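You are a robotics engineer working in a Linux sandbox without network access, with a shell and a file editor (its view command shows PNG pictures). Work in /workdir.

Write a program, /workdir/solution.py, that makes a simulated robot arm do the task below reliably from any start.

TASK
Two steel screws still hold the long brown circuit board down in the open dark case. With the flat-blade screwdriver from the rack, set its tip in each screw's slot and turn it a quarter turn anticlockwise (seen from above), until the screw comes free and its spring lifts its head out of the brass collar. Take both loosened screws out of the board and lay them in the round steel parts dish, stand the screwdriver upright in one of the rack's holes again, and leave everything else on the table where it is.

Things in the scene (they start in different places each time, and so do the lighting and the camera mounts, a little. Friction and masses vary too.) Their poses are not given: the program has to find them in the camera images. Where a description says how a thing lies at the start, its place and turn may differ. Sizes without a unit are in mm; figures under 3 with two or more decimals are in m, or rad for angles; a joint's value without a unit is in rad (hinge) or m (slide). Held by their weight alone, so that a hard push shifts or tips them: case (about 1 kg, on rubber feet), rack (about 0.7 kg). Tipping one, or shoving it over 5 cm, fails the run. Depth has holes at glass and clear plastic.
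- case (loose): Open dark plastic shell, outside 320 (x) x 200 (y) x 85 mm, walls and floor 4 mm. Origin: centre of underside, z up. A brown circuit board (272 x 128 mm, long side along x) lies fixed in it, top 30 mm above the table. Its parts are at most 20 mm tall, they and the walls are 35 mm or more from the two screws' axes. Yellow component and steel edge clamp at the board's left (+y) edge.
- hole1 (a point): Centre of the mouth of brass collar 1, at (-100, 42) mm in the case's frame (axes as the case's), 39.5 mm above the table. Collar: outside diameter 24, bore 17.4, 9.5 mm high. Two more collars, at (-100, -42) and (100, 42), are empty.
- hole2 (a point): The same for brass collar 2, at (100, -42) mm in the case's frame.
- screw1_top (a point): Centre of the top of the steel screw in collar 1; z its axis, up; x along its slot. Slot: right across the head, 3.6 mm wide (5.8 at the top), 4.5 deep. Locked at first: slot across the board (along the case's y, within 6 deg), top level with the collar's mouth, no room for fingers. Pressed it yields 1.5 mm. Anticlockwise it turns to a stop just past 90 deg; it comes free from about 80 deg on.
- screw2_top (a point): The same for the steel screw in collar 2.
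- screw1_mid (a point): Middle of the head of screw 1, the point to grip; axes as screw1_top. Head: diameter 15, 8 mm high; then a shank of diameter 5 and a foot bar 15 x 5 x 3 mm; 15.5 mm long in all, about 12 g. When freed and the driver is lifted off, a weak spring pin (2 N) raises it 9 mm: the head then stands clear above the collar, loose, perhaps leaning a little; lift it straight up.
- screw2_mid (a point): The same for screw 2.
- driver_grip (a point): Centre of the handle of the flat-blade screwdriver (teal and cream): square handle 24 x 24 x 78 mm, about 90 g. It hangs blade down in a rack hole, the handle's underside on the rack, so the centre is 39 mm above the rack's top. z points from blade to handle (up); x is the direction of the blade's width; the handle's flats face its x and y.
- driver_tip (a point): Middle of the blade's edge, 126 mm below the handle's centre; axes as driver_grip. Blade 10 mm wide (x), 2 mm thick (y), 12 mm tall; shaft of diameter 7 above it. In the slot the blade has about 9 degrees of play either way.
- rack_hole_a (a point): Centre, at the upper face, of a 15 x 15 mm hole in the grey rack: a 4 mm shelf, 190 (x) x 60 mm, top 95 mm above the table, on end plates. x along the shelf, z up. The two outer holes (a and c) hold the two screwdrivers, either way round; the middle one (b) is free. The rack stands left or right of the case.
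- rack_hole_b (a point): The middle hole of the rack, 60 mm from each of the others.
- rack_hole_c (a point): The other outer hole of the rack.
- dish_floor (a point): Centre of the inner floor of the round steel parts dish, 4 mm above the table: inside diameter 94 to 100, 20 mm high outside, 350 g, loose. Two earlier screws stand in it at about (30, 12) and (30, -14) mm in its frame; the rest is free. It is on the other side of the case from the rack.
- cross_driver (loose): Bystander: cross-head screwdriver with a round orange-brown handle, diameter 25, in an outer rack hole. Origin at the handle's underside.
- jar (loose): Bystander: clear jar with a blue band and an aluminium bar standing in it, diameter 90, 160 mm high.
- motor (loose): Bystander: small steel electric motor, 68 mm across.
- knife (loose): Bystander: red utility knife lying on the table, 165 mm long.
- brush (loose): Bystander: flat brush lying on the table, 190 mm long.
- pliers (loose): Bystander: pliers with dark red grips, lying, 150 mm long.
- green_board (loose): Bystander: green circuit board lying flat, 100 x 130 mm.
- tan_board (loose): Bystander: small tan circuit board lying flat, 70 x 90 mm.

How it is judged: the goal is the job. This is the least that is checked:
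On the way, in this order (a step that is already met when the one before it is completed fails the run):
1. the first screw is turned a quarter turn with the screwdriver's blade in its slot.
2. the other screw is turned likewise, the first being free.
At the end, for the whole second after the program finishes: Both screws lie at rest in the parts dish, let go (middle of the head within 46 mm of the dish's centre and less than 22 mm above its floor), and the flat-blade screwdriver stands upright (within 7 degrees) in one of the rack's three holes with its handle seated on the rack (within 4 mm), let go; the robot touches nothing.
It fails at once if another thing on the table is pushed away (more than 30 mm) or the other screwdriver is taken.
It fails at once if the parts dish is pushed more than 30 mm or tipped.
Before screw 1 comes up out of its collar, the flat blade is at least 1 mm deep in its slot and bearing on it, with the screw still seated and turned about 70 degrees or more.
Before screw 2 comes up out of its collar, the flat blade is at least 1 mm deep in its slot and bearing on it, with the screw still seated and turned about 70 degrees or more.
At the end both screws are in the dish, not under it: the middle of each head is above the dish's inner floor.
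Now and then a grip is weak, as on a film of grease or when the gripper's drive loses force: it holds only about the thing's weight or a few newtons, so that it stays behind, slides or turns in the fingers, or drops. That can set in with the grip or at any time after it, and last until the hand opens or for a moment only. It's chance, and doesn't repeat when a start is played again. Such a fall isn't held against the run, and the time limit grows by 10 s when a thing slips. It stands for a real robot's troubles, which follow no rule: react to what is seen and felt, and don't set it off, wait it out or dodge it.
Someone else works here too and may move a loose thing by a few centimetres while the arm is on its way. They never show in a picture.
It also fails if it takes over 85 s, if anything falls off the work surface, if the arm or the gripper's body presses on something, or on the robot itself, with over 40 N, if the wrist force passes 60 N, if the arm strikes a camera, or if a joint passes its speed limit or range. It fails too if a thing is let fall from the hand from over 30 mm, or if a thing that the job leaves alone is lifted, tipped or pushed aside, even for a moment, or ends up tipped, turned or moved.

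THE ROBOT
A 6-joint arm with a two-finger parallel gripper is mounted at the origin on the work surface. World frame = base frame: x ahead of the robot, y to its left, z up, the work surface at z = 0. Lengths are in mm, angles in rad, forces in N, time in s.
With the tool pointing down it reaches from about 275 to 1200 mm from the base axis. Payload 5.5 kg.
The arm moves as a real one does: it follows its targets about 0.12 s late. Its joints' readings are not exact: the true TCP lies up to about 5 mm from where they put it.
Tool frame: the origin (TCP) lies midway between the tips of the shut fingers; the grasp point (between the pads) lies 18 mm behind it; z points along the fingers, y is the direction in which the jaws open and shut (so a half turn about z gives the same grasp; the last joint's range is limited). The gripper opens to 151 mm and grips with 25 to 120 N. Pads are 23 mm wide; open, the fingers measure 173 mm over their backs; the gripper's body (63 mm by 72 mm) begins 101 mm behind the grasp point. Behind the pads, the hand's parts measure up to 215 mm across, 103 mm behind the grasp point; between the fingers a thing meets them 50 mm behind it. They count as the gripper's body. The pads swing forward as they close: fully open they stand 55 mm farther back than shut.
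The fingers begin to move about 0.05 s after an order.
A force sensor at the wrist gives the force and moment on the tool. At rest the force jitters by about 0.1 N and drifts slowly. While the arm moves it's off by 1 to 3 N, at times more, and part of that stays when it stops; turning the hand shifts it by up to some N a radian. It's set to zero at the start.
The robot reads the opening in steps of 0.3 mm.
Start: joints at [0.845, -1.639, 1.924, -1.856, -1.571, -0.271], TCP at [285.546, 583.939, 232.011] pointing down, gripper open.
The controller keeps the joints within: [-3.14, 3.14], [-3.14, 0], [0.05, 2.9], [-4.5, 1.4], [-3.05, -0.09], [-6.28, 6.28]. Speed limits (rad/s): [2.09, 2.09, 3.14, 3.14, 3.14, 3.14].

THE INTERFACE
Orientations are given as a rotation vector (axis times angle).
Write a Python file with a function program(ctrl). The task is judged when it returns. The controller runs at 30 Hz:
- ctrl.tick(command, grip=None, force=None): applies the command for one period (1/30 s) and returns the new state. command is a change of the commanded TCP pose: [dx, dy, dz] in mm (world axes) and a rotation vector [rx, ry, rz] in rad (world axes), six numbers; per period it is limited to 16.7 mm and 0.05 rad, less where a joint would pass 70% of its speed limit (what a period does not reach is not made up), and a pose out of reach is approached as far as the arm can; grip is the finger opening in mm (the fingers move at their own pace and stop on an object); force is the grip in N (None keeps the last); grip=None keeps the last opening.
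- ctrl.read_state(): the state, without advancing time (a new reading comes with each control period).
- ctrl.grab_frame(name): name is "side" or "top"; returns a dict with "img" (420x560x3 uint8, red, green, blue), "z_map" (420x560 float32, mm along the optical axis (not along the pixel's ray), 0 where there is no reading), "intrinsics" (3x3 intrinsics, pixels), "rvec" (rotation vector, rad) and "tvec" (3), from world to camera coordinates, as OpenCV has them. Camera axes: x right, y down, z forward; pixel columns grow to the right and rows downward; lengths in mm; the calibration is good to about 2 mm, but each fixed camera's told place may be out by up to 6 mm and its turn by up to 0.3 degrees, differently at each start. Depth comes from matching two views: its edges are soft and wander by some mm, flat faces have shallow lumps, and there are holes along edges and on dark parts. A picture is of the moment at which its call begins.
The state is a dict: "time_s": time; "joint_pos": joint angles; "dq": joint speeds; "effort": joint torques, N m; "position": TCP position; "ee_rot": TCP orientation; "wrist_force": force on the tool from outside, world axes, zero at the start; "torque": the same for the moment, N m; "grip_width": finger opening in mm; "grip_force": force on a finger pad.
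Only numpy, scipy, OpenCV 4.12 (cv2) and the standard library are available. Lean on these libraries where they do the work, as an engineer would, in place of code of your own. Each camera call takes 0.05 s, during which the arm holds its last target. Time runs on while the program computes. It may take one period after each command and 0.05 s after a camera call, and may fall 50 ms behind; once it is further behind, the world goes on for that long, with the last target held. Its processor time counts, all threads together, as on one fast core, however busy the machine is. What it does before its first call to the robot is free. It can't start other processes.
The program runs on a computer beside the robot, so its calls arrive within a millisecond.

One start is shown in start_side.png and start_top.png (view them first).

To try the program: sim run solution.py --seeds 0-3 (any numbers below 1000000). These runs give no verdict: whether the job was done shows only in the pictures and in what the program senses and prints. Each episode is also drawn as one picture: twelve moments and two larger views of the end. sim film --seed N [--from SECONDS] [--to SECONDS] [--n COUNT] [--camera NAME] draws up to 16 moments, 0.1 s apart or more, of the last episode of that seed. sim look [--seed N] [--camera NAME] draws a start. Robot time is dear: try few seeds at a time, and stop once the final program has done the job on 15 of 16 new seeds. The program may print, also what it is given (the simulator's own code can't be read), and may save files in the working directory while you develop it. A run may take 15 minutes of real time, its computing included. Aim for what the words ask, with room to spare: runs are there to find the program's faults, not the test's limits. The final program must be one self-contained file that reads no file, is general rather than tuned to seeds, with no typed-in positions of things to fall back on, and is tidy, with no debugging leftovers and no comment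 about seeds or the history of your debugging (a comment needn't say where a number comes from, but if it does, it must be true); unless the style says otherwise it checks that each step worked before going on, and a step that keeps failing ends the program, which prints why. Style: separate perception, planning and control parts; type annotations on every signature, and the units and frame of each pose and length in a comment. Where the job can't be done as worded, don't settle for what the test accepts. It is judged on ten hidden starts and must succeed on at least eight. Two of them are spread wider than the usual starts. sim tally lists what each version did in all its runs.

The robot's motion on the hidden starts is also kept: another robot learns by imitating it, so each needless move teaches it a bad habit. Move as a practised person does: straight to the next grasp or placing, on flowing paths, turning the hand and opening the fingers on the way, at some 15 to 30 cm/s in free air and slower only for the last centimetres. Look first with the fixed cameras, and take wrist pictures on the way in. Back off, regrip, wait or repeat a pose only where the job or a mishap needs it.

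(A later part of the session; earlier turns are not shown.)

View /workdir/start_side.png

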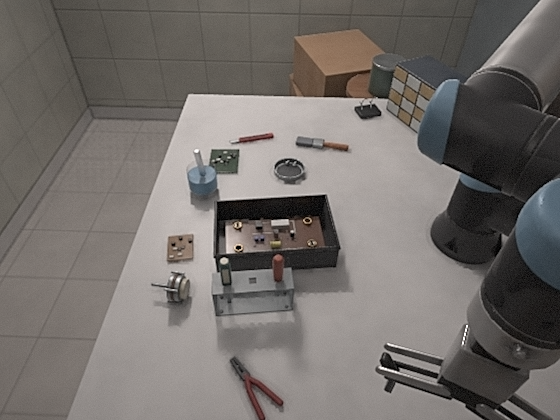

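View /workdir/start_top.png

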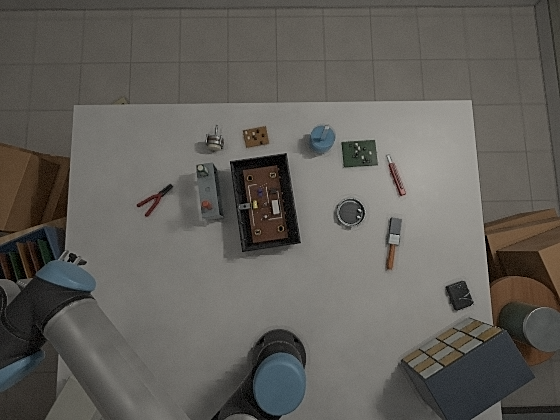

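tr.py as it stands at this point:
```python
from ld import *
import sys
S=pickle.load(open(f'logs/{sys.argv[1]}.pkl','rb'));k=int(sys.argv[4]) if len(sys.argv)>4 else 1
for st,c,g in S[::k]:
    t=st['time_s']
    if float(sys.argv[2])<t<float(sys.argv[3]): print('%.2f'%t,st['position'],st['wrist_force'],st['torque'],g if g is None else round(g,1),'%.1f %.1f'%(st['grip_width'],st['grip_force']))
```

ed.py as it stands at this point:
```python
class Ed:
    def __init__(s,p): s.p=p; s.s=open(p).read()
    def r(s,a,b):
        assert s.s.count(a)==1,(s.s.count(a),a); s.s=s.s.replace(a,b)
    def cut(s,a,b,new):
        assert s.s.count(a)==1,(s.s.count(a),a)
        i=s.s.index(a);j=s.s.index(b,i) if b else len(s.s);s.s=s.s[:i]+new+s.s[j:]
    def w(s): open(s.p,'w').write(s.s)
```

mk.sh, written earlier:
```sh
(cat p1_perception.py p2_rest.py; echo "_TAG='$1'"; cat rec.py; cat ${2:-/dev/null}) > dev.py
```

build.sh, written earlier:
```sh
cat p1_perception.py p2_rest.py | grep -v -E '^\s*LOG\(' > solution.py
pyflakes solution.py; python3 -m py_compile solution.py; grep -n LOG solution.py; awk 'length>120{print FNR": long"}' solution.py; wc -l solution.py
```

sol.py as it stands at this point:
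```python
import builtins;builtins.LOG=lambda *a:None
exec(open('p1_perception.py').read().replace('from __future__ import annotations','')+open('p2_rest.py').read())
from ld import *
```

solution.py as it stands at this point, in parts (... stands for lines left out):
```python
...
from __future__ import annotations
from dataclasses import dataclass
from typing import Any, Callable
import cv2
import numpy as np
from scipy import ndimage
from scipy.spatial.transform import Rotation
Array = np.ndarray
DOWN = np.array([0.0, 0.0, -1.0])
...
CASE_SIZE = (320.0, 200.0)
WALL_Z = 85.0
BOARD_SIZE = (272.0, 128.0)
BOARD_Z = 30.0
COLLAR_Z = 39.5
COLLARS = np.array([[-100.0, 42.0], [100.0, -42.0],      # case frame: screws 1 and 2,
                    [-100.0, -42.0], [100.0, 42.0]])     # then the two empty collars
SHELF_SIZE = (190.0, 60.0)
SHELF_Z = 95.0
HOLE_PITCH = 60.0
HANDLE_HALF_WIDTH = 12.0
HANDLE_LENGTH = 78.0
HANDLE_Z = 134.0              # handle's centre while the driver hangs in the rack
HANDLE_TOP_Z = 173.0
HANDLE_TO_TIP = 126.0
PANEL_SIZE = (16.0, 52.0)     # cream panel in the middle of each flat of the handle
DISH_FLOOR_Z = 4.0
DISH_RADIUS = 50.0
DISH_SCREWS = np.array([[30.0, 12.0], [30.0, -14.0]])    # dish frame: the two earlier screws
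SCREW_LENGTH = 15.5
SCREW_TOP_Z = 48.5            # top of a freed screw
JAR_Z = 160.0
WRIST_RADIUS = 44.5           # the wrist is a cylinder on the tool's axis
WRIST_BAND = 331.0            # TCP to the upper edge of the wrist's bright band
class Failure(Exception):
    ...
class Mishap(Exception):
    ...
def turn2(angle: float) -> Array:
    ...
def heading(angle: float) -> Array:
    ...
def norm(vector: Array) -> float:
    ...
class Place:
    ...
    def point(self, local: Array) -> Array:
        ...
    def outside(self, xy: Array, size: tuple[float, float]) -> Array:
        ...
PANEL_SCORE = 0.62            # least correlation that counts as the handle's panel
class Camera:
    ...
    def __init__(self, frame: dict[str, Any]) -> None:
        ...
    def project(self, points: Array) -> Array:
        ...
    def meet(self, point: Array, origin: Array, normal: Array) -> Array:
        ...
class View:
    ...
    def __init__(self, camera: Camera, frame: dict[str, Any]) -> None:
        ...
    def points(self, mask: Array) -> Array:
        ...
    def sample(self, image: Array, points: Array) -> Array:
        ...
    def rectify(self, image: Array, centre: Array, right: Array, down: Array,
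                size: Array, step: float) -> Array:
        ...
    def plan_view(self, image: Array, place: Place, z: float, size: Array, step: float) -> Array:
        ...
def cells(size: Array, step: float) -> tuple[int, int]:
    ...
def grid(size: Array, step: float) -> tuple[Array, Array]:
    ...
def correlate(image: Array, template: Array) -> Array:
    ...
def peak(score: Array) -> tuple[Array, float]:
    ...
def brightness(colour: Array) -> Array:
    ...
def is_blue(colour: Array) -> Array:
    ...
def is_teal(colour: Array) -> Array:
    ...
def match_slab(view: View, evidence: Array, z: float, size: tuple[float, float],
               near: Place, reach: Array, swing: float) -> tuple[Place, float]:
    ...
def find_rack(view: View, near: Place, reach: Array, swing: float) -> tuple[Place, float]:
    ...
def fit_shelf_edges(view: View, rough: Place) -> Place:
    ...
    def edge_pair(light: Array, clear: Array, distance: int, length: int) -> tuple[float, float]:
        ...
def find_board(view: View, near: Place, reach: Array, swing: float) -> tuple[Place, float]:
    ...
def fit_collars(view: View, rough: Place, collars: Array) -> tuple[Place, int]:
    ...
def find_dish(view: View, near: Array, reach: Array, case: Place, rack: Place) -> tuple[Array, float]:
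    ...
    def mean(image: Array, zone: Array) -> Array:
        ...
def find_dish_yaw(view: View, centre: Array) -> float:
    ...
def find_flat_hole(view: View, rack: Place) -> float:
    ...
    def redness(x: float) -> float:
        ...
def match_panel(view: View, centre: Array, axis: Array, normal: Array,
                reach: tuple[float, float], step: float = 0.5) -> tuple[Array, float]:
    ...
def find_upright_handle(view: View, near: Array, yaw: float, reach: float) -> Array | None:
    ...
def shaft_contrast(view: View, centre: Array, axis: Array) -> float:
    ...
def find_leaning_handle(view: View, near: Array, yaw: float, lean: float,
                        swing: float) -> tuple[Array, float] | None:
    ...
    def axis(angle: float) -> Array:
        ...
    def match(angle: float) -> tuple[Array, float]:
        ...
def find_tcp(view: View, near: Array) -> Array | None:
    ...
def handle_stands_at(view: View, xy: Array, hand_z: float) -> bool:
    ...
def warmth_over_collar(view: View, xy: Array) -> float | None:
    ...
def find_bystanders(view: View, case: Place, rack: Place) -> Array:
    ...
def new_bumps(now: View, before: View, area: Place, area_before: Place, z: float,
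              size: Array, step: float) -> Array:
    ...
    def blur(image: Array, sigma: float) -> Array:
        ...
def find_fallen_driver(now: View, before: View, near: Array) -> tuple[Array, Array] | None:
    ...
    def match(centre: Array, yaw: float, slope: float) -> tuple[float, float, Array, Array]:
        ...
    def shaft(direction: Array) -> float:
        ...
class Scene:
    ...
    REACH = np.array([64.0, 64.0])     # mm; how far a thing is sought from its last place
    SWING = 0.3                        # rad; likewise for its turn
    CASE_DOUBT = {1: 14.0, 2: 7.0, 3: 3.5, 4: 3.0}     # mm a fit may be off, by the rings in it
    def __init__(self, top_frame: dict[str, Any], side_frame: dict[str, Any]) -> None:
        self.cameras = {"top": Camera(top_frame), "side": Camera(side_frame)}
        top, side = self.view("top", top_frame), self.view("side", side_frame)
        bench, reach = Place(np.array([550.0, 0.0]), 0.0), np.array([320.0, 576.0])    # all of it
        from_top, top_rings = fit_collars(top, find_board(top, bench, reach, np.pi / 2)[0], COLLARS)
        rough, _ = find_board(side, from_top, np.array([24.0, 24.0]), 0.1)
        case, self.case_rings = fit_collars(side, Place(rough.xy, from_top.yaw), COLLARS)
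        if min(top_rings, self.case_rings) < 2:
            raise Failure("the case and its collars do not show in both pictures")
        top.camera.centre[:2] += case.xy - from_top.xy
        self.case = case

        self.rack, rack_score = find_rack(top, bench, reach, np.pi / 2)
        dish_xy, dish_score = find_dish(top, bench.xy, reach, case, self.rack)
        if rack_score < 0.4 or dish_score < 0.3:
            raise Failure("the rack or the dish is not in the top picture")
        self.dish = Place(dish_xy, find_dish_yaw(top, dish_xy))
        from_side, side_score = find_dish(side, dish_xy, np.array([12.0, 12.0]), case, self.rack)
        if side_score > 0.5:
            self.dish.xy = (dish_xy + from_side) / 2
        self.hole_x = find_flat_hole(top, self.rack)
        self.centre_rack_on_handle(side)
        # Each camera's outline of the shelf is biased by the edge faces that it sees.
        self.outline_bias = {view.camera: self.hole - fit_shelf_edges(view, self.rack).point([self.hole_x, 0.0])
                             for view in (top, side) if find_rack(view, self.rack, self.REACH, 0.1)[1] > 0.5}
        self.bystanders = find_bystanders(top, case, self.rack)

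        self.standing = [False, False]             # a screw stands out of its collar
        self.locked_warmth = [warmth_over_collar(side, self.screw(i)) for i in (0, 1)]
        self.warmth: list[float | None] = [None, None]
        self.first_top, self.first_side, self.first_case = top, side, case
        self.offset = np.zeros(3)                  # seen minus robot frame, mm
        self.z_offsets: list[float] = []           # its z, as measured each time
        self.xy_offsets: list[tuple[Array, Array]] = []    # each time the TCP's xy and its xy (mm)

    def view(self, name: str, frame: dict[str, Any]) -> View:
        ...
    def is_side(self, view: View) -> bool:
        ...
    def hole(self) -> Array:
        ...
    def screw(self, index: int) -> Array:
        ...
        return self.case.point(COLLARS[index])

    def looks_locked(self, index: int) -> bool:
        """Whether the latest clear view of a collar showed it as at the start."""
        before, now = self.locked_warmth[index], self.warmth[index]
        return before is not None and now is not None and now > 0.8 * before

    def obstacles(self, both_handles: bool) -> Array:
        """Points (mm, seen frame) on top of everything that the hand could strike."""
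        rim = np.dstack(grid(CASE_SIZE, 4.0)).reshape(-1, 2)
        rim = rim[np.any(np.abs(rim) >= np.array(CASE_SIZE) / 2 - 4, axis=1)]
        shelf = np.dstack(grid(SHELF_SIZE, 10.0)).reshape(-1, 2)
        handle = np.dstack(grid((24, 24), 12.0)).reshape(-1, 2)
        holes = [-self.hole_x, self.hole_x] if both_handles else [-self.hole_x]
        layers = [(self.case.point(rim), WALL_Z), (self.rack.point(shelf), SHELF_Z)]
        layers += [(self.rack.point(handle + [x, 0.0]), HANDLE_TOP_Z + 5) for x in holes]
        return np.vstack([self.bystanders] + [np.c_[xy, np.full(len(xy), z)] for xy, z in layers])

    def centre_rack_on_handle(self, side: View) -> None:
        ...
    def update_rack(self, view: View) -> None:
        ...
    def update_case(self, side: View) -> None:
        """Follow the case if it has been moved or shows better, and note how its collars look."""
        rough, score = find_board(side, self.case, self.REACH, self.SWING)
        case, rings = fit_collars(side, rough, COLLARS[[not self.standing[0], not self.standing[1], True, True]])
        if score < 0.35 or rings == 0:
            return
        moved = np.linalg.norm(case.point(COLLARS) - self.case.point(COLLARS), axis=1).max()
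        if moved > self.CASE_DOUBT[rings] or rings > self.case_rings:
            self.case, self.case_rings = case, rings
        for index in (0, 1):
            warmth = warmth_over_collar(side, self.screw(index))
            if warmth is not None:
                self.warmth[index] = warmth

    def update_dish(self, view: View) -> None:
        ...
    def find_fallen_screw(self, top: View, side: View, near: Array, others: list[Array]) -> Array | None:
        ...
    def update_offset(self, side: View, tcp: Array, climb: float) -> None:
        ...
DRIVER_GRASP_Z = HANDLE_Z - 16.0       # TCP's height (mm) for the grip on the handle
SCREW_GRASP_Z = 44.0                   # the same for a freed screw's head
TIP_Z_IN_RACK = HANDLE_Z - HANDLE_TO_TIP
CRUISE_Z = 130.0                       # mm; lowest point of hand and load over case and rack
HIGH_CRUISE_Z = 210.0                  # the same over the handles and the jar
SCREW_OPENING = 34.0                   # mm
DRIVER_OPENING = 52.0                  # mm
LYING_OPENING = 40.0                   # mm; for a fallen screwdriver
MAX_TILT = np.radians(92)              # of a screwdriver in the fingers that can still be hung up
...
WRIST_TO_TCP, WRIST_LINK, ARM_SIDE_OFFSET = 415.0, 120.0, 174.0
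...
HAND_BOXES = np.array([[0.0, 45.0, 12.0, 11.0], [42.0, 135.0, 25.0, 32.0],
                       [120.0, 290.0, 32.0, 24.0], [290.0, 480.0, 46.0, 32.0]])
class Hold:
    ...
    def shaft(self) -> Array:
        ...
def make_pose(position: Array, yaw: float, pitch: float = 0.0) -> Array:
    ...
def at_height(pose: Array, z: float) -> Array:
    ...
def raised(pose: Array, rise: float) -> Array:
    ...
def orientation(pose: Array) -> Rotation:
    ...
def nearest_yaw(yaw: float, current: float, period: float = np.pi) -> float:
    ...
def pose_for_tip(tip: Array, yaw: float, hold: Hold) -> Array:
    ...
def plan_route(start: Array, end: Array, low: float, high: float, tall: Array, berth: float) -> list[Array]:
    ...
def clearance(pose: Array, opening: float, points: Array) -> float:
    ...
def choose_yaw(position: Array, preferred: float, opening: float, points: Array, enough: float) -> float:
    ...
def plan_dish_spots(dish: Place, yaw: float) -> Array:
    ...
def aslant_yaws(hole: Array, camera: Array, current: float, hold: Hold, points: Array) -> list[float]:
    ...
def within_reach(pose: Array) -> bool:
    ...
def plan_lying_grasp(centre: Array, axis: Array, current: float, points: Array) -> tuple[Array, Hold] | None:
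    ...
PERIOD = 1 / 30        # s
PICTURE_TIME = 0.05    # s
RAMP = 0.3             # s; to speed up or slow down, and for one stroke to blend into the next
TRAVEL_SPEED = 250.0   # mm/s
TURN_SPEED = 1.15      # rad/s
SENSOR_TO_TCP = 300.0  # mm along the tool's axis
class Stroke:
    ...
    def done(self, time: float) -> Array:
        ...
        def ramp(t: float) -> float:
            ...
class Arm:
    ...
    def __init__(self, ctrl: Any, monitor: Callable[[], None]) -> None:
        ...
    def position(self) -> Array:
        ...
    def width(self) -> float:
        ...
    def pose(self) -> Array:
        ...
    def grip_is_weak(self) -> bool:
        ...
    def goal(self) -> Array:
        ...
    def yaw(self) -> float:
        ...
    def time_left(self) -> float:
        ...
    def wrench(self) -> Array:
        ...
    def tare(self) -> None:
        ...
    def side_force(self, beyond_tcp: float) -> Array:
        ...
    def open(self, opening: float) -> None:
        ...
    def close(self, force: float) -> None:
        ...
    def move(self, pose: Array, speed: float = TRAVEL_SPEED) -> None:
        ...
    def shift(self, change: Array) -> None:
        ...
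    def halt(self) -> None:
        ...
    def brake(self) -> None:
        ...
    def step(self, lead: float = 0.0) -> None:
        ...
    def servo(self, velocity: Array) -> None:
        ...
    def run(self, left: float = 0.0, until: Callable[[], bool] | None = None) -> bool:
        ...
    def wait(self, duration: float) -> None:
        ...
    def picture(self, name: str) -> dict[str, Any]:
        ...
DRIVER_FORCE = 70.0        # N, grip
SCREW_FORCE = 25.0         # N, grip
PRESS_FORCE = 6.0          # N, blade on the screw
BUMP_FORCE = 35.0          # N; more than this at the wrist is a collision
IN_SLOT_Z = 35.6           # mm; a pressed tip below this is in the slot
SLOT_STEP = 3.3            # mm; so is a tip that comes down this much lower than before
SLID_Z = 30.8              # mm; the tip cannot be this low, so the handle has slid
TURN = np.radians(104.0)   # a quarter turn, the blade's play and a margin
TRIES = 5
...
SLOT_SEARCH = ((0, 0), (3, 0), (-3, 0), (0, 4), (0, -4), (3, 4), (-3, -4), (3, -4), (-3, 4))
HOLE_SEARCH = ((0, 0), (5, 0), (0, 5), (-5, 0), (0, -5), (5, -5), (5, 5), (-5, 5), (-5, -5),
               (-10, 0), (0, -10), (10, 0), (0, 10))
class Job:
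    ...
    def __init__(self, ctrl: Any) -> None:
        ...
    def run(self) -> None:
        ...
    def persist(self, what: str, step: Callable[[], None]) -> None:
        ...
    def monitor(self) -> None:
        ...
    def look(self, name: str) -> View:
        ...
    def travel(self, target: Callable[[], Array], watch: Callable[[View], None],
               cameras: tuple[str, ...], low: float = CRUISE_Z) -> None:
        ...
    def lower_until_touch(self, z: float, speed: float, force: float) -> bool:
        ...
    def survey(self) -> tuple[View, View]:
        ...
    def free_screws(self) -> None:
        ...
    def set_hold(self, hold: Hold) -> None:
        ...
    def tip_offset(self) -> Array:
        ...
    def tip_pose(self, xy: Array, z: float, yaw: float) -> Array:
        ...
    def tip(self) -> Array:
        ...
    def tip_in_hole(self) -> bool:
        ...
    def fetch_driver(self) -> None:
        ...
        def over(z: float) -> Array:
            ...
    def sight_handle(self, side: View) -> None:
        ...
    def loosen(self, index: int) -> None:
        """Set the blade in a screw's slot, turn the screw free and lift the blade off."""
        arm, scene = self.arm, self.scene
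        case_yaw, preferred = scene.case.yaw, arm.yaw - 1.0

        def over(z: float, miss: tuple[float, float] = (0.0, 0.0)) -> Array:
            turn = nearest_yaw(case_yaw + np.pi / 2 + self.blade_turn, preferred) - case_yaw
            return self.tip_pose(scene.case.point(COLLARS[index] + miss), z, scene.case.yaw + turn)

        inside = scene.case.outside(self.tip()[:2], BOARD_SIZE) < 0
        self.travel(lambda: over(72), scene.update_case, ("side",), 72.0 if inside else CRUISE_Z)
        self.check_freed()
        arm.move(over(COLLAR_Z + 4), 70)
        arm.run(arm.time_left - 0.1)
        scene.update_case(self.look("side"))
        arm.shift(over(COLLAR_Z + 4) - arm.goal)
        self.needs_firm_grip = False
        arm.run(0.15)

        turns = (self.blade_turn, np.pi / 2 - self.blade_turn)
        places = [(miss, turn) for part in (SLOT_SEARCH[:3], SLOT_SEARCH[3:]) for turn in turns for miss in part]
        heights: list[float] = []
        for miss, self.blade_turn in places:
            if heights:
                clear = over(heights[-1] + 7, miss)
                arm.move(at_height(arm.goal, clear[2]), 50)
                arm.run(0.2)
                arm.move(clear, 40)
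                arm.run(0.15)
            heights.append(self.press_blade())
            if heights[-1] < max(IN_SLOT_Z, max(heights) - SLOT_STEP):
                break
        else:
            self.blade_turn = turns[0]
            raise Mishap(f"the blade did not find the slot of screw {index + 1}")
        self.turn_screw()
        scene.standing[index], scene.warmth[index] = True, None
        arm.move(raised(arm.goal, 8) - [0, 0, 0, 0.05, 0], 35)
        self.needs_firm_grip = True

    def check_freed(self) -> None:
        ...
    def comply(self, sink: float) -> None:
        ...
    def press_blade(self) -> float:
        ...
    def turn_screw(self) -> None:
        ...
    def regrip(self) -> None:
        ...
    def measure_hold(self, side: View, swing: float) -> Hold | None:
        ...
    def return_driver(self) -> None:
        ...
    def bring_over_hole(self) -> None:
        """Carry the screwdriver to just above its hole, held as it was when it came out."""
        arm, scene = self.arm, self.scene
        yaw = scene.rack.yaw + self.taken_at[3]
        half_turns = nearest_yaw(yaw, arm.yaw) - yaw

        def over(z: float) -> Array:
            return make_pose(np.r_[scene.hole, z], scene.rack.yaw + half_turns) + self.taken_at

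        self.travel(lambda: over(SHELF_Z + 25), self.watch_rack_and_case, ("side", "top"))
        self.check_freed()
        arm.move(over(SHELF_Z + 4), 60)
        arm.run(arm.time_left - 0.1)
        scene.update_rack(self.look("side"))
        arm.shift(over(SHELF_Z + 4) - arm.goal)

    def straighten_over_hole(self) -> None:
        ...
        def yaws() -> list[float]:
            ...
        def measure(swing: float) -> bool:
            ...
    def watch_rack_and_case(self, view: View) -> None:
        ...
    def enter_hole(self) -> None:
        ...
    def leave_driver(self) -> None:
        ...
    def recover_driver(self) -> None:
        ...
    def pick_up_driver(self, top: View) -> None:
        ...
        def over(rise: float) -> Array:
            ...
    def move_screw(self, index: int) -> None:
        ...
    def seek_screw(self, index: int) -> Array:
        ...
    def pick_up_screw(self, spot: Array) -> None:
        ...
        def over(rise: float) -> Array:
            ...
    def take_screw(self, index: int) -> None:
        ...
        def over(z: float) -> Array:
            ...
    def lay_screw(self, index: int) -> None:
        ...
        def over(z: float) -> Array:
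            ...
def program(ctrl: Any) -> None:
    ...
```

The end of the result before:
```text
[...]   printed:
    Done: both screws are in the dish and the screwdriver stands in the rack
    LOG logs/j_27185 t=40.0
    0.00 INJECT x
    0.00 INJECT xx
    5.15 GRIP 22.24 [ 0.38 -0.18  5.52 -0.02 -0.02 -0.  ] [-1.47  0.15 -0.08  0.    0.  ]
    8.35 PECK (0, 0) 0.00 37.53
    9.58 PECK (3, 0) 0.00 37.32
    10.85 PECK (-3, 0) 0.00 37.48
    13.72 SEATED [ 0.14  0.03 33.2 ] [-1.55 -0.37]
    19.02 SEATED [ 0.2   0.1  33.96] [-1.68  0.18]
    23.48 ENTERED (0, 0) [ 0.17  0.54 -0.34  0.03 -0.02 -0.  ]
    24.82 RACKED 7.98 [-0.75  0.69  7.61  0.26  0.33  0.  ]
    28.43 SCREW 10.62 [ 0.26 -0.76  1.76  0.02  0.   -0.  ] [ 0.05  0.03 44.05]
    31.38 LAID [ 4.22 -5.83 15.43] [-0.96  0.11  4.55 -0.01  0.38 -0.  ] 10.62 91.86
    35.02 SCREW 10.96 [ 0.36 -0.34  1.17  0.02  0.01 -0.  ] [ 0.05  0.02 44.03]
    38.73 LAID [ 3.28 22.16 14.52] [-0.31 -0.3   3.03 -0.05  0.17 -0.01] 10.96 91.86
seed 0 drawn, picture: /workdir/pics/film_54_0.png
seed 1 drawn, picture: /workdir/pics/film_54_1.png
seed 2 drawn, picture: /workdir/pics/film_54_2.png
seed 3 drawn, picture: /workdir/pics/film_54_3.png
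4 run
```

```bash
cd /workdir && grep -E "warmth 0|case|CASE" logs/j_41388.txt | awk '$1>9&&$1<19'; for f in logs/[hij]_*.txt; do echo $f $(grep " warmth" $f | awk '$5!="None" && $6!="None" {k=$3 $4; r=$5/$6; s[k]=s[k] sprintf(" %.2f",r)} END{print "0 locked:" s["0False"] " | 0 up:" s["0True"] " | 1 up:" s["1True"]}'); done | cut -c1-260; python3 tr.py j_41388 23.6 24.6 1 | cut -c1-140
```

```text
9.63 case 0.58 2 [ 0.78  3.49 -1.16  0.47]
9.63 warmth 0 True 0.21 0.37
10.28 case 0.60 3 [-0.13 -0.58  0.08 -0.24]
10.28 warmth 0 True 0.21 0.37
10.83 case 0.61 3 [ 0.05 -0.24 -0.03 -0.37]
10.83 warmth 0 True 0.22 0.37
11.08 case 0.62 3 [-0.1  -0.34 -0.16 -0.43]
11.08 warmth 0 True 0.21 0.37
15.70 case 0.60 2 [ 0.03 -0.32  0.28  0.09]
15.70 warmth 0 True 0.22 0.37
16.90 case 0.38 1 [-3.5  -0.72  1.17  7.07]
16.90 warmth 0 True 0.33 0.37
17.60 case 0.32 2 [-0.25 -0.63  0.19  0.07]
logs/h_23101.txt 0 locked: 1.03 1.03 1.03 1.03 1.20 1.20 1.27 | 0 up: 0.47 0.43 0.43 0.43 0.43 0.47 0.47 0.47 0.47 0.47 | 1 up: 0.33 0.33 0.33 0.33 0.33 0.33 0.33 0.33
logs/h_38182.txt 0 locked: 0.91 0.89 0.89 0.91 1.26 1.23 1.20 1.17 | 0 up: 0.49 0.46 0.49 0.46 0.49 0.49 0.46 0.43 0.37 0.60 | 1 up: 0.57 0.77 0.67 0.70 0.83 0.90 0.57
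logs/h_42223.txt 0 locked: 1.08 1.08 1.08 1.08 1.28 1.24 1.28 1.36 | 0 up: 0.52 0.52 0.52 0.52 0.52 0.52 0.56 0.52 0.56 0.52 0.44 | 1 up: 0.36 0.32 0.36 0.36 0.36 0.36 0.36 0.36 0.32
logs/h_54723.txt 0 locked: | 0 up: | 1 up:
logs/h_61700.txt 0 locked: 0.92 1.00 0.97 0.97 1.28 1.25 | 0 up: 0.28 0.31 0.31 0.31 0.31 0.28 0.31 0.36 0.31 | 1 up: 0.29 0.25 0.25 0.25 0.25 0.25
logs/h_64797.txt 0 locked: 0.94 0.84 0.84 0.94 0.87 0.81 0.87 0.90 | 0 up: 0.16 0.16 0.45 0.23 0.32 | 1 up: 0.56 0.56 0.52 0.56 0.48
logs/i_29025.txt 0 locked: 1.00 1.00 1.00 1.00 1.20 1.03 1.23 1.23 | 0 up: 0.50 0.47 0.47 0.47 0.47 0.50 0.47 0.50 0.50 0.73 | 1 up: 0.42 0.42 0.42 0.38 0.42 0.42 0.38 0.42 0.71
logs/i_38065.txt 0 locked: 0.97 1.00 1.03 1.03 1.13 1.15 1.18 1.15 | 0 up: 0.44 0.46 0.46 0.46 0.46 0.49 0.46 0.44 0.46 1.03 | 1 up: 0.30 0.33 0.30 0.33 0.30 0.30 0.30 0.30 0.30
logs/i_54723.txt 0 locked: | 0 up: | 1 up:
logs/i_56313.txt 0 locked: 1.00 1.03 1.26 1.24 1.21 1.24 | 0 up: 0.50 0.50 0.47 0.47 0.47 0.53 0.50 0.65 | 1 up: 0.43 0.43 0.43 0.43 0.43 0.43 0.33 0.33 0.33 0.48
logs/i_57271.txt 0 locked: 1.00 1.00 1.00 1.03 1.24 1.26 1.29 1.42 | 0 up: 0.61 0.53 0.45 0.47 0.61 0.66 0.61 0.66 0.61 | 1 up: 0.39 0.36 0.36 0.36 0.36 0.36 0.36 0.36 0.36
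logs/i_64797.txt 0 locked: 0.97 0.84 0.84 0.94 0.90 | 0 up: 0.39 0.35 0.32 0.35 0.32 0.55 0.42 0.61 | 1 up: 0.48 0.44 0.48 0.48 0.60
logs/j_27185.txt 0 locked: 1.00 0.97 0.97 0.95 1.11 1.13 1.16 | 0 up: 0.58 0.61 0.63 0.63 0.61 0.63 0.63 0.58 0.66 0.53 | 1 up: 1.00 0.42 0.42 0.38 0.42 0.42 0.38 0.42 0.35 0.42
logs/j_41388.txt 0 locked: 1.19 0.95 1.05 1.03 0.65 0.59 0.57 1.38 1.35 1.38 1.41 | 0 up: 0.57 0.57 0.59 0.57 0.59 0.89 0.46 0.46 0.43 | 1 up: 0.28 0.31 0.31 0.31 0.31 0.31 0.31 0.31 0.31 0.31 0.31 0.28
logs/j_48351.txt 0 locked: 0.97 1.00 0.97 1.32 1.32 1.32 1.32 | 0 up: 0.39 0.39 0.42 0.42 0.45 0.42 0.42 0.39 0.32 | 1 up: 0.44 0.44 0.41 0.44 0.44 0.44 0.41 0.44 0.44
logs/j_50281.txt 0 locked: 1.03 1.08 0.97 1.00 1.23 1.21 1.23 1.18 | 0 up: 0.36 0.38 0.36 0.36 0.36 0.36 0.31 0.36 0.38 0.36 | 1 up: 0.33 0.33 0.33 0.33 0.33 0.33 0.33 0.33 0.48
23.62 [570.58 399.   118.51] [-1.29 -0.49  0.07] [-0.01 -0.   -0.01] 34.0 35.9 0.0
23.65 [570.65 399.01 118.43] [-1.23 -0.24  0.19] [-0.   -0.01 -0.01] 31.5 34.9 0.0
23.68 [570.64 399.03 118.34] [-1.29 -0.36  0.22] [-0.   -0.02 -0.02] 29.0 32.5 0.0
23.72 [570.69 399.05 118.38] [-1.58 -0.45  0.27] [-0.01 -0.02 -0.01] 26.5 30.2 0.0
23.75 [570.69 399.06 118.36] [-1.25 -0.48  0.44] [-0.   -0.01 -0.01] 24.0 27.6 0.0
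23.78 [570.66 399.02 118.31] [-1.5  -0.53  0.27] [-0.   -0.01 -0.01] 21.5 25.2 0.0
23.82 [570.74 399.07 118.4 ] [-5.42 -2.22 16.74] [-0.69  1.51 -0.01] 19.0 23.2 30.5
23.85 [570.98 399.16 118.67] [-3.44 -1.56 10.69] [-0.39  0.93 -0.01] 0.0 22.2 69.0
23.88 [571.1  399.18 118.8 ] [-1.03 -0.22  5.51] [ 0.04  0.   -0.01] 0.0 21.9 70.8
23.92 [571.07 399.19 118.79] [-1.18 -0.41  4.47] [-0.01 -0.02 -0.01] 0.0 21.9 70.5
23.95 [571.07 399.18 118.78] [-1.17 -0.18  4.56] [ 0.02 -0.03 -0.01] 0.0 21.9 70.5
23.98 [571.08 399.19 118.79] [-1.13 -0.27  3.99] [ 0.07 -0.1  -0.  ] 0.0 21.9 70.5
24.02 [571.04 399.16 118.84] [-0.64 -0.21  1.53] [ 0.06 -0.17 -0.01] 0.0 21.9 70.3
24.05 [570.8  399.09 118.98] [-1.22 -0.52 -1.36] [-0.01  0.   -0.01] 0.0 21.9 70.0
24.08 [570.55 398.99 119.53] [-1.33 -0.55 -1.34] [-0.04  0.03 -0.01] 0.0 22.9 35.4
24.12 [570.38 398.9  120.9 ] [-0.98 -0.34 -2.55] [-0.01 -0.   -0.01] 0.0 23.6 12.9
24.15 [570.28 398.88 123.25] [-1.72 -0.77 -1.88] [-0.1   0.16 -0.01] 0.0 23.9 5.4
24.18 [570.71 399.06 125.2 ] [-4.3  -1.09 18.46] [-0.39  1.18 -0.01] 0.0 21.9 62.8
24.22 [571.35 399.35 125.18] [-9.14 -3.25 39.54] [-1.24  3.13 -0.  ] 46 21.9 77.7
24.25 [571.86 399.5  125.19] [0.17 0.28 2.8 ] [ 0.22 -0.36 -0.01] 52.0 23.6 21.6
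24.28 [571.12 399.21 125.06] [-2.16 -1.15 -2.91] [-0.07  0.15  0.  ] 52.0 28.2 0.0
24.32 [570.77 399.11 126.06] [-1.81 -1.07 -0.69] [-0.03  0.07 -0.01] 52.0 33.5 0.0
24.35 [570.94 399.22 127.51] [-1.48 -0.99  0.81] [ 0.01 -0.03 -0.  ] 52.0 38.8 0.0
24.38 [571.09 399.32 128.75] [-1.23 -0.58  0.64] [ 0.01 -0.05 -0.01] 52.0 44.2 0.0
24.42 [571.09 399.34 129.76] [-1.45 -0.84  0.41] [-0.   -0.04 -0.01] 52.0 49.5 0.0
24.45 [570.91 399.31 130.62] [-1.19 -0.61  0.13] [-0.   -0.02 -0.01] 52.0 51.8 0.0
24.48 [570.77 399.25 131.48] [-1.44 -0.48  0.32] [-0.   -0.02 -0.01] 52.0 52.1 0.0
24.52 [570.56 399.25 132.26] [-1.55 -0.56  0.17] [ 0.    0.   -0.02] 52.0 52.1 0.0
24.55 [570.41 399.2  132.96] [-1.12 -0.65  0.48] [-0.01  0.01 -0.01] 52.0 52.1 0.0
24.58 [570.3  399.21 133.53] [-1.28 -0.83  0.48] [-0.    0.01 -0.01] 52.0 52.1 0.0
```

```bash
cd /workdir && cat > fix7.py <<'EOF'
from ed import Ed
e=Ed('p2_rest.py')
e.r('''        self.warmth: list[float | None] = [None, None]
''','''        self.warmth: list[list[float]] = [[], []]  # in each clear view since the screw was turned
''')
e.cut('''        """Whether the latest clear view of a collar''','''    def obstacles''','''        """Whether a collar has shown as at the start in every clear view, two at least."""
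        before, since = self.locked_warmth[index], self.warmth[index]
        return before is not None and len(since) > 1 and min(since) > 0.78 * before

''')
e.r("self.warmth[index] = warmth","self.warmth[index].append(warmth)")
e.r("scene.standing[index], scene.warmth[index] = True, None","scene.standing[index], scene.warmth[index] = True, []")
e.r('''        self.check_freed()
        arm.move(over(SHELF_Z + 4), 60)
        arm.run(arm.time_left - 0.1)
        scene.update_rack(self.look("side"))
''','''        arm.move(over(SHELF_Z + 4), 60)
        arm.run(arm.time_left - 0.1)
        self.watch_rack_and_case(self.look("side"))
        self.check_freed()
''')
e.w()
EOF
python3 fix7.py; sh build.sh; sh mk.sh k f2.py; sim run dev.py --seeds 1,2,4 | cut -c1-170
```

```text
1641 solution.py
seed 1: ran (14.19 s, 0.07 s of it while the program computed)
  peaks (forces smoothed over 0.04 s; joint_speed as a share of its limit): {'wrist_N': 9.25, 'joint_speed': 0.48}
  printed:
    6.7 s: the grip went weak
    7.1 s: the screwdriver slipped out of the fingers
    Stopped: there is no room at the rack to lean the hand as the screwdriver needs
    LOG logs/k_50281 t=12.8
    5.39 GRIP 21.91 [ 0.13  0.39  6.12  0.   -0.06  0.01] [-2.95  0.13 -0.02 -0.    0.  ]
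    6.67 INJECT [ 371.29 -221.17  240.45]
    8.64 FALLEN 0.91 [ 434.52 -132.16   13.68] [-0.56  0.83  0.01] 5.95 61.25
    8.64 PLAN (array([ 451.21, -156.9 ,    8.4 ,   -0.98,   -0.35]), Hold(tip=array([91.83,  0.  , 28.82]), tilt=1.214189346201827))
    12.79 LYING 19.59 [-0.17  0.08  7.92 -0.74 -0.53  0.01] [ 0.64 -0.47  0.69 -0.   -0.  ]
seed 2: ran (28.51 s, 0.07 s of it while the program computed)
  peaks (forces smoothed over 0.04 s; joint_speed as a share of its limit): {'wrist_N': 13.71, 'joint_speed': 0.43}
  printed:
    10.1 s: the grip went weak
    20.9 s: the fingers did not close on the handle's flats
    23.6 s: the fingers did not close on the handle's flats
    26.7 s: the fallen screwdriver does not show
    27.1 s: the fallen screwdriver does not show
    Stopped: could not free the screws and put the screwdriver back in 5 tries
    LOG logs/k_41388 t=27.1
    3.06 GRIP 21.91 [ 0.33  0.04  5.08  0.06 -0.07  0.  ] [-0.28 -0.39  0.16  0.    0.  ]
    7.09 SEATED [ 0.33 -0.1  32.75] [-0.78 -0.59]
    10.01 INJECT [544.57  11.33 182.58]
    13.06 HOLD None
    14.81 HOLD (array([ -3.38,  -0.  , 169.31]), np.float64(-7.792157389147866))
    15.59 HOLD (array([-16.93,  -0.  , 223.78]), np.float64(-7.521854178519304))
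    17.48 ENTERED (0, 0) [ 0.42 -0.26 -0.7  -0.02  0.   -0.  ]
    18.14 RACKED 27.85 [-0.48 -0.26  9.51 -0.77  0.57 -0.01]
    20.94 GRIP 0.00 [-0.2  -0.16  0.56  0.    0.   -0.  ] [-0.16 -0.1  -0.09  0.    0.  ]
    23.64 GRIP 0.00 [0.09 0.   0.89 0.01 0.   0.  ] [-0.06 -0.43 -0.06  0.    0.  ]
seed 4: ran (45.26 s, 0.07 s of it while the program computed)
  peaks (forces smoothed over 0.04 s; joint_speed as a share of its limit): {'wrist_N': 9.5, 'joint_speed': 0.54}
  printed:
    26.6 s: the screw slipped out of the fingers
    Done: both screws are in the dish and the screwdriver stands in the rack
    LOG logs/k_64705 t=43.9
    5.39 GRIP 21.91 [ 0.12  0.22  4.66  0.05 -0.13 -0.  ] [-1.08 -1.2  -0.05 -0.    0.  ]
    9.66 SEATED [ 0.24 -0.01 33.21] [-1.95 -0.93]
    14.96 SEATED [-0.01  0.01 33.79] [-2.24 -1.66]
    19.76 ENTERED (0, 0) [-0.09  0.35 -0.09  0.05 -0.01 -0.  ]
    21.09 RACKED 7.97 [-0.92  0.7   7.8   0.26  0.28 -0.01]
    25.34 SCREW 10.96 [-0.08 -0.48  1.4  -0.09 -0.27  0.  ] [ 0.13 -0.   44.09]
    26.12 INJECT [463.21 148.09  86.43]
    28.79 FOUND [(1.3557922840118408, array([466.1 , 140.09,  30.  ])), (0.298250675201416, array([415.68, 312.89,   0.  ]))]
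    31.52 SCREW 13.61 [ 0.44 -0.76  1.49 -0.13 -0.27 -0.01] [ 0.11 -0.02 44.06]
    34.61 LAID [ -6.02 -23.32  15.7 ] [-0.34 -0.02  2.09 -0.04  0.09 -0.  ] 13.61 80.36
    38.58 SCREW 11.29 [ 0.77 -0.66  0.9  -0.01 -0.16  0.  ] [ 0.08 -0.02 44.07]
    42.56 LAID [-1.29  4.3  14.84] [-0.14  0.15  3.71  0.06  0.19  0.  ] 11.29 80.36
seed 1 drawn, picture: /workdir/pics/film_57_1.png
seed 2 drawn, picture: /workdir/pics/film_57_2.png
seed 4 drawn, picture: /workdir/pics/film_57_4.png
3 run
```

```bash
cd /workdir && cat > v5.py <<'EOF'
from sol import *
for nm in ['k_50281','k_41388','k_64705','i_54723','i_64797','i_56313','i_38065','i_29025','i_57271','h_42223','g_49094','g_61700']:
  S,F=load(nm);sc=Scene(F[0][2],F[1][2]);pts=sc.obstacles(False)
  c=sc.cameras['side'].centre;sight=np.arctan2(c[1]-sc.hole[1],c[0]-sc.hole[0])
  for tilt in (0.9,1.21,1.57):
    h=Hold(np.array([98*np.sin(tilt),0,98*np.cos(tilt)-6]),tilt);s=''
    for d in np.radians(np.arange(-180,180,10)):
      p=pose_for_tip(np.r_[sc.hole,TIP_Z_IN_RACK],sight+np.pi+d,h)
      s+='.' if not within_reach(p) else 'c' if clearance(p,46,pts)<=3 else '#'
    print(nm,sc.hole.round(),sc.hole_x,tilt,s[:18]+'|'+s[18:])
EOF
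python3 v5.py; sim film --seed 2 --from 9.8 --to 19 --n 16; grep -E "lean|HOLD" logs/k_41388.txt
```

```text
k_50281 [ 357. -334.] -60.0 0.9 cc........cccccccc|cccccccccccccccccc
k_50281 [ 357. -334.] -60.0 1.21 ..........cccccccc|cccccccccccccccc..
k_50281 [ 357. -334.] -60.0 1.57 ..........cccccccc|ccccccccccccccc...
k_41388 [572. 405.] 60.0 0.9 cccccccccccccccccc|cccccccccccccccccc
k_41388 [572. 405.] 60.0 1.21 ccc...............|cccccccccccccccccc
k_41388 [572. 405.] 60.0 1.57 cc................|.ccccccccc....cccc
k_64705 [ 556. -286.] 60.0 0.9 ccccc...cccccccccc|cccccccccccccccccc
k_64705 [ 556. -286.] 60.0 1.21 ...........ccccccc|cccccccccccccccc..
k_64705 [ 556. -286.] 60.0 1.57 ............cccccc|ccccccccccccccc...
i_54723 [392. 360.] -60.0 0.9 ccccccccccc.......|.ccccccccccccccccc
i_54723 [392. 360.] -60.0 1.21 cccccc............|.ccccccccccccccccc
i_54723 [392. 360.] -60.0 1.57 ccccc.............|.ccccccccccccccccc
i_64797 [ 520. -310.] 60.0 0.9 cccc.....ccccccccc|cccccccccccccccccc
i_64797 [ 520. -310.] 60.0 1.21 ...........ccccccc|cccccccccccccccc..
i_64797 [ 520. -310.] 60.0 1.57 ............cccccc|ccccccccccccccc...
i_56313 [500. 239.] -60.0 0.9 ccccccccc......ccc|cccccccccccccccccc
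i_56313 [500. 239.] -60.0 1.21 cccc............cc|cccccccccccccccccc
i_56313 [500. 239.] -60.0 1.57 ccc.............cc|cccccccccccccccccc
i_38065 [394. 333.] -60.0 0.9 ccccccccccc.......|.ccccccccccccccccc
i_38065 [394. 333.] -60.0 1.21 cccccc............|.ccccccccccccccccc
i_38065 [394. 333.] -60.0 1.57 ccccc.............|.ccccccccccccccccc
i_29025 [ 628. -337.] 60.0 0.9 cccccccccccccccccc|cccccccccccccccccc
i_29025 [ 628. -337.] 60.0 1.21 ............cccccc|ccccccccccccccc...
i_29025 [ 628. -337.] 60.0 1.57 .............ccccc|cccc....cccccc....
i_57271 [429. 356.] -60.0 0.9 cccccccccccc......|cccccccccccccccccc
i_57271 [429. 356.] -60.0 1.21 cccccc............|cccccccccccccccccc
i_57271 [429. 356.] -60.0 1.57 ccccc.............|.ccccccccccccccccc
h_42223 [ 394. -295.] -60.0 0.9 cc.........ccccccc|cccccccccccccccccc
h_42223 [ 394. -295.] -60.0 1.21 ...........ccccccc|cccccccccccccccc..
h_42223 [ 394. -295.] -60.0 1.57 ...........ccccccc|ccccccccccccccc...
g_49094 [ 425. -294.] -60.0 0.9 ccc.......cccccccc|cccccccccccccccccc
g_49094 [ 425. -294.] -60.0 1.21 ..........cccccccc|cccccccccccccccc..
g_49094 [ 425. -294.] -60.0 1.57 ..........cccccccc|ccccccccccccccc...
g_61700 [ 553. -260.] -60.0 0.9 ccccc....ccccccccc|cccccccccccccccccc
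g_61700 [ 553. -260.] -60.0 1.21 ...........ccccccc|cccccccccccccccc..
g_61700 [ 553. -260.] -60.0 1.57 ............cccccc|ccccccccccccccc...
picture: /workdir/pics/part_2_2.png
13.06 HOLD None
14.81 lean -5.72 [ -6.81 -11.9  -59.9 ] 0.69 [-2.06] 0.26
14.81 HOLD (array([ -3.38,  -0.  , 169.31]), np.float64(-7.792157389147866))
15.59 lean -0.04 [  3.32   5.79 -55.81] 0.64 [0.27] 0.05
15.59 HOLD (array([-16.93,  -0.  , 223.78]), np.float64(-7.521854178519304))
```

```bash
cd /workdir && sed -i 's/TIP_Z_IN_RACK\]/TIP_Z_IN_RACK+18]/' v5.py && python3 v5.py | head -15
```

View /workdir/pics/part_2_2.png

```text
k_50281 [ 357. -334.] -60.0 0.9 ##........########|######cccccccc####
k_50281 [ 357. -334.] -60.0 1.21 ..........########|######cccccccc##..
k_50281 [ 357. -334.] -60.0 1.57 ..........########|#######cccccccc...
k_41388 [572. 405.] 60.0 0.9 #####cccccccc#####|##################
k_41388 [572. 405.] 60.0 1.21 ###...c...........|##################
k_41388 [572. 405.] 60.0 1.57 ##................|.cc#######....####
k_64705 [ 556. -286.] 60.0 0.9 #####...ccccc#####|##################
k_64705 [ 556. -286.] 60.0 1.21 ...........cc#####|################..
k_64705 [ 556. -286.] 60.0 1.57 ............c#####|##########ccc#c...
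i_54723 [392. 360.] -60.0 0.9 ###########.......|.#######cccccccc##
i_54723 [392. 360.] -60.0 1.21 ######............|.#######cccccccc##
i_54723 [392. 360.] -60.0 1.57 #ccc#.............|.cccccccccccccc###
i_64797 [ 520. -310.] 60.0 0.9 ####.....ccccc####|##################
i_64797 [ 520. -310.] 60.0 1.21 ...........ccc####|################..
i_64797 [ 520. -310.] 60.0 1.57 ............c#####|###########cccc...
```

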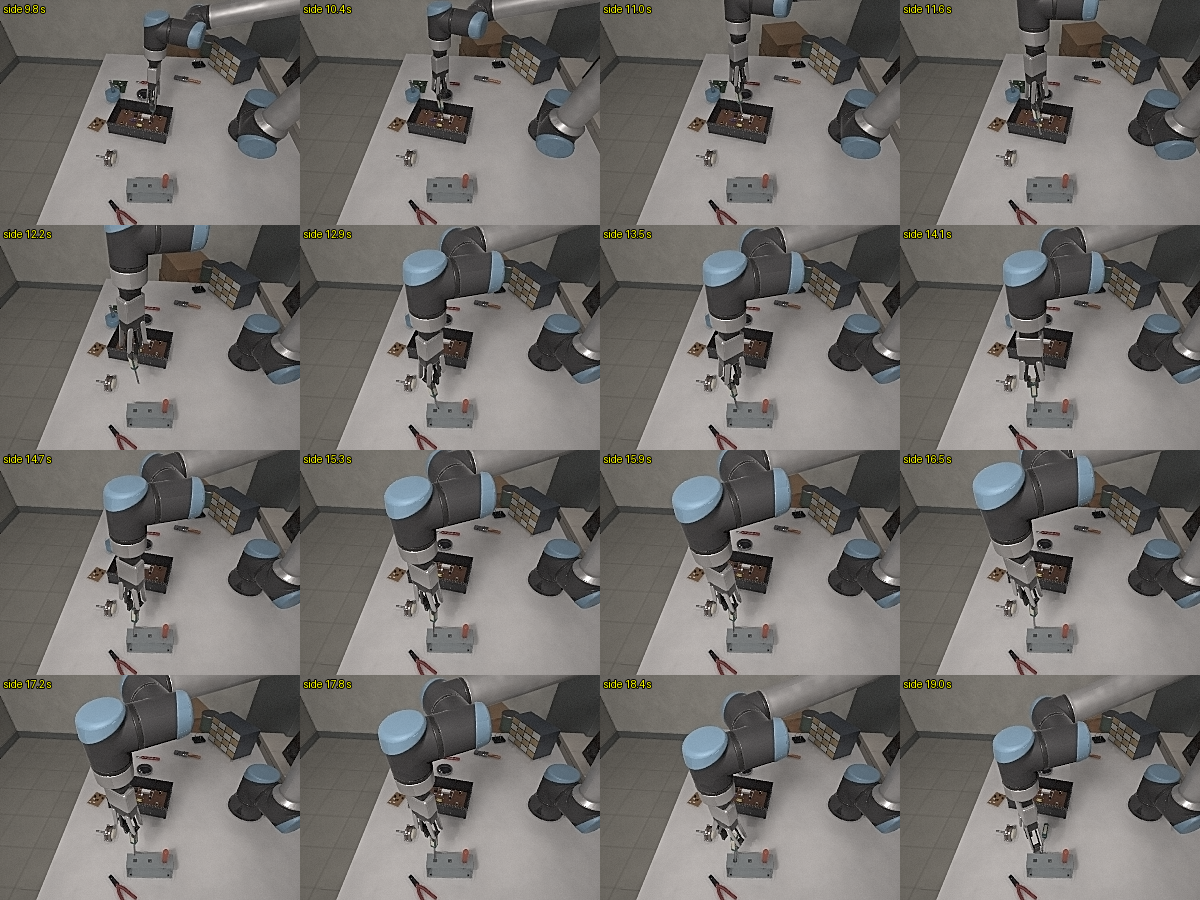

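```bash
cd /workdir && cat > fix8.py <<'EOF'
from ed import Ed
e=Ed('p2_rest.py')
e.r('''        return Hold(hold.tip + hold.shaft, hold.tilt)
''','''        between_pads = norm(hold.tip) < HANDLE_LENGTH / 2 + 25
        return Hold(hold.tip + hold.shaft, hold.tilt) if between_pads else None
''')
e.r("np.r_[hole, TIP_Z_IN_RACK], yaw, hold) for","np.r_[hole, TIP_Z_IN_RACK + 18], yaw, hold) for")
e.r("    A leaning hand points away from the camera and keeps clear of `points` (all mm, seen frame).\n","    A leaning hand points away from the camera and keeps clear of `points` (all mm, seen frame)\n    until the handle is nearly seated.\n")
e.w()
EOF
python3 fix8.py; sh build.sh; sh mk.sh l f2.py; sim run dev.py --seeds 1,2 | cut -c1-170
```

```text
1643 solution.py
seed 1: ran (67.36 s, 0.14 s of it while the program computed)
  peaks (forces smoothed over 0.04 s; joint_speed as a share of its limit): {'wrist_N': 10.49, 'joint_speed': 0.48}
  printed:
    6.7 s: the grip went weak
    7.1 s: the screwdriver slipped out of the fingers
    Done: both screws are in the dish and the screwdriver stands in the rack
    LOG logs/l_50281 t=65.9
    5.38 GRIP 21.91 [ 0.37  0.37  6.3  -0.01 -0.07  0.01] [-1.13 -0.6  -0.2  -0.    0.  ]
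    6.67 INJECT [ 371.89 -220.93  240.27]
    8.63 FALLEN 0.94 [ 434.26 -139.18   12.78] [-0.67  0.74  0.06] 4.30 63.71
    8.63 PLAN (array([ 454.2 , -161.32,    6.05,   -0.84,   -0.35]), Hold(tip=array([89.94, -0.  , 33.54]), tilt=1.1622706932964844))
    12.82 LYING 19.92 [-0.37 -0.03  7.23 -0.63 -0.6   0.02] [ 0.62 -0.48  0.69 -0.   -0.  ]
    17.70 HOLD (array([98.06, -0.  , 27.16]), np.float64(70.89038884111392))
    18.48 HOLD (array([99.34, -0.  , 27.2 ]), np.float64(70.60390994354852))
    20.37 ENTERED (0, 0) [-0.04 -0.55 -0.24 -0.13  0.02  0.16]
    22.17 RACKED 5.63 [ 0.79 -0.66  7.61  2.22  1.44 -0.01]
    25.83 GRIP 21.91 [ 0.53 -0.38  4.91 -0.12 -0.11  0.01] [-1.42  1.89  0.01  0.    0.  ]
    29.50 PECK (0, 0) 0.00 37.59
    30.73 PECK (3, 0) 0.00 37.49
    32.07 PECK (-3, 0) 0.00 37.33
    34.57 PECK (0, 0) 1.57 37.66
    36.13 SEATED [ 3.19  0.6  33.39] [-0.34 -0.48]
    41.07 PECK (0, 0) 1.57 38.35
    42.63 SEATED [ 3.28  0.55 34.06] [-1.52  0.31]
    47.90 ENTERED (0, 0) [ 0.42  0.44  0.14  0.02 -0.03  0.01]
    49.23 RACKED 7.95 [0.19 0.91 8.53 0.28 0.15 0.01]
    53.28 SCREW 10.29 [0.06 0.67 1.45 0.   0.02 0.  ] [ 0.06  0.   44.04]
    56.83 LAID [-7.74 20.97 15.54] [-1.73 -0.55  7.84 -0.16  0.64  0.  ] 10.29 -79.70
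    60.80 SCREW 10.29 [ 0.01 -0.62  1.12  0.04 -0.03 -0.  ] [ 0.06  0.01 44.03]
    64.58 LAID [-2.81 -6.6  14.86] [-1.14 -0.65  5.62 -0.08  0.36 -0.  ] 10.29 -79.70
seed 2: stopped at 85.00 s: out of time (85.0 s, 0.07 s of it while the program computed)
  peaks (forces smoothed over 0.04 s; joint_speed as a share of its limit): {'wrist_N': 11.53, 'joint_speed': 0.43}
  printed:
    10.1 s: the grip went weak
    33.2 s: the blade did not find the rack's hole
    36.0 s: the fingers did not close on the handle's flats
    38.7 s: the fingers did not close on the handle's flats
    Traceback (most recent call last):
      File "/workdir/dev.py", line 1690, in program
        try: _prog(r)
             ~~~~~^^^
      File "/workdir/dev.py", line 1666, in program
        Job(ctrl).run()
        ~~~~~~~~~~~~~^^
      File "/workdir/dev.py", line 1090, in run
        self.persist(f"lay screw {index + 1} in the dish", lambda: self.move_screw(index))
        ~~~~~~~~~~~~^^^^^^^^^^^^^^^^^^^^^^^^^^^^^^^^^^^^^^^^^^^^^^^^^^^^^^^^^^^^^^^^^^^^^^
      File "/workdir/dev.py", line 1098, in persist
        return step()
      File "/workdir/dev.py", line 1090, in <lambda>
        self.persist(f"lay screw {index + 1} in the dish", lambda: self.move_screw(index))
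                                                                   ~~~~~~~~~~~~~~~^^^^^^^
      File "/workdir/dev.py", line 1552, in move_screw
        self.take_screw(index)
        ~~~~~~~~~~~~~~~^^^^^^^
      File "/workdir/dev.py", line 1607, in take_screw
        self.travel(lambda: over(72), scene.update_case, ("side",))
        ~~~~~~~~~~~^^^^^^^^^^^^^^^^^^^^^^^^^^^^^^^^^^^^^^^^^^^^^^^^
      File "/workdir/dev.py", line 1151, in travel
        arm.run(left)
        ~~~~~~~^^^^^^
      File "/workdir/dev.py", line 1019, in run
        self.step()
        ~~~~~~~~~^^
      File "/workdir/dev.py", line 1001, in step
        self.state = self.ctrl.tick(np.r_[change[:3], turn.as_rotvec()], self.opening, self.grip_force)
                     ~~~~~~~~~~~~~~^^^^^^^^^^^^^^^^^^^^^^^^^^^^^^^^^^^^^^^^^^^^^^^^^^^^^^^^^^^^^^^^^^^^
      File "/workdir/dev.py", line 1682, in tick
        st=s.c.tick(command,grip,force); s.S.append((st,np.array(command),grip)); return st
    Over: ended
    
    LOG logs/l_41388 t=85.0
    3.06 GRIP 21.91 [ 0.33  0.04  5.08  0.06 -0.07  0.  ] [-0.28 -0.39  0.16  0.    0.  ]
    7.09 SEATED [ 0.33 -0.1  32.75] [-0.78 -0.59]
    10.01 INJECT [544.57  11.33 182.58]
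    13.06 HOLD None
    14.81 HOLD (array([ -3.38,  -0.  , 169.31]), np.float64(-7.792157389147866))
    15.59 HOLD None
    17.27 MISSED (0, 0) 84.15 [ 0.1   0.16  2.5  -0.17  0.15 -0.01]
    18.51 MISSED (5, 0) 83.80 [-0.42  0.21  5.76 -0.44  0.37 -0.01]
    19.81 MISSED (0, 5) 83.85 [ 0.08  0.13  8.26 -0.48  0.33 -0.01]
    21.11 MISSED (-5, 0) 83.85 [-0.32  0.93  9.6  -0.47  0.39 -0.02]
    22.41 MISSED (0, -5) 83.87 [-0.36 -0.67  9.05 -0.51  0.42 -0.01]
    23.64 MISSED (5, -5) 83.89 [-0.4  -0.27  8.26 -0.51  0.39 -0.01]
    24.98 MISSED (5, 5) 83.83 [-0.28 -0.33  3.49 -0.28  0.17  0.01]
    26.31 MISSED (-5, 5) 83.89 [-0.12 -0.07  8.75 -0.49  0.34 -0.01]
    27.64 MISSED (-5, -5) 83.86 [-0.17  0.31  9.44 -0.49  0.43 -0.01]
    28.94 MISSED (-10, 0) 83.86 [-0.15  0.33  9.45 -0.52  0.33  0.  ]
    30.34 MISSED (0, -10) 83.86 [-0.59 -0.02  9.38 -0.5   0.41 -0.01]
    31.77 MISSED (10, 0) 83.13 [ 0.2  -0.2   7.47 -0.48  0.34 -0.  ]
    33.17 MISSED (0, 10) 83.83 [-0.1  -0.13  9.21 -0.51  0.35 -0.01]
    33.21 RACKED 83.49 [ 0.27  0.12 12.69 -0.55  0.46  0.  ]
    36.01 GRIP 0.00 [-0.02 -0.25  0.5  -0.   -0.    0.  ] [ 0.26 -0.29 -0.21  0.    0.  ]
    38.71 GRIP 0.00 [ 0.03 -0.33  0.07 -0.01  0.   -0.  ] [ 0.54 -0.24  0.07  0.    0.  ]
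    41.79 FALLEN 0.83 [620.77 257.87  11.24] [-0.07  1.    0.01] 1.58 77.39
    41.79 PLAN (array([620.87, 256.52,   9.63,  -1.5 ,  -0.7 ]), Hold(tip=array([95.67,  0.  , 79.9 ]), tilt=0.862166026550612))
    47.79 LYING 20.58 [ 0.12  0.18  6.64 -1.36 -0.02 -0.  ] [ 0.42  0.06  0.47 -0.   -0.  ]
    51.49 CASE MOVED 0.36 1 [-27.26   2.82] 0.01
    53.21 HOLD (array([102.66,  -0.  ,  87.55]), np.float64(47.72832494654))
    53.96 HOLD (array([103.2 ,  -0.  ,  86.33]), np.float64(48.47582710192204))
    55.84 ENTERED (0, 0) [ 0.2   0.82  0.82 -0.03 -0.02 -0.  ]
    57.74 RACKED 4.57 [-0.01 -1.01  7.93  1.16  1.85  0.26]
    60.71 GRIP 21.91 [ 0.28  0.42  4.58 -0.01 -0.04  0.  ] [-1.4   1.07  0.06  0.    0.  ]
    62.83 CASE MOVED 0.58 3 [27.3  -3.01] -0.01
    64.64 PECK (0, 0) 0.00 37.91
    65.91 PECK (3, 0) 0.00 37.54
    67.21 PECK (-3, 0) 0.00 37.60
    70.08 SEATED [ 0.01  0.   33.42] [-0.78 -0.72]
    75.51 ENTERED (0, 0) [-0.08 -0.53 -0.01 -0.11 -0.   -0.  ]
    76.84 RACKED 7.96 [-1.02 -0.1   7.86 -0.19  0.43  0.  ]
    80.79 SCREW 10.29 [ 0.99 -0.35  2.3  -0.06 -0.23  0.01] [ 0.2  -0.07 44.14]
    84.47 LAID [ -7.48 -21.12  16.06] [-0.55  0.51  4.35  0.22  0.18 -0.  ] 10.29 80.62
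    Exception ignored in: <_io.TextIOWrapper mode='rw' encoding='UTF-8'>
    Traceback (most recent call last):
    BrokenPipeError: [Errno 32] Broken pipe
seed 1 drawn, picture: /workdir/pics/film_59_1.png
seed 2 drawn, picture: /workdir/pics/film_59_2.png
2 run
```

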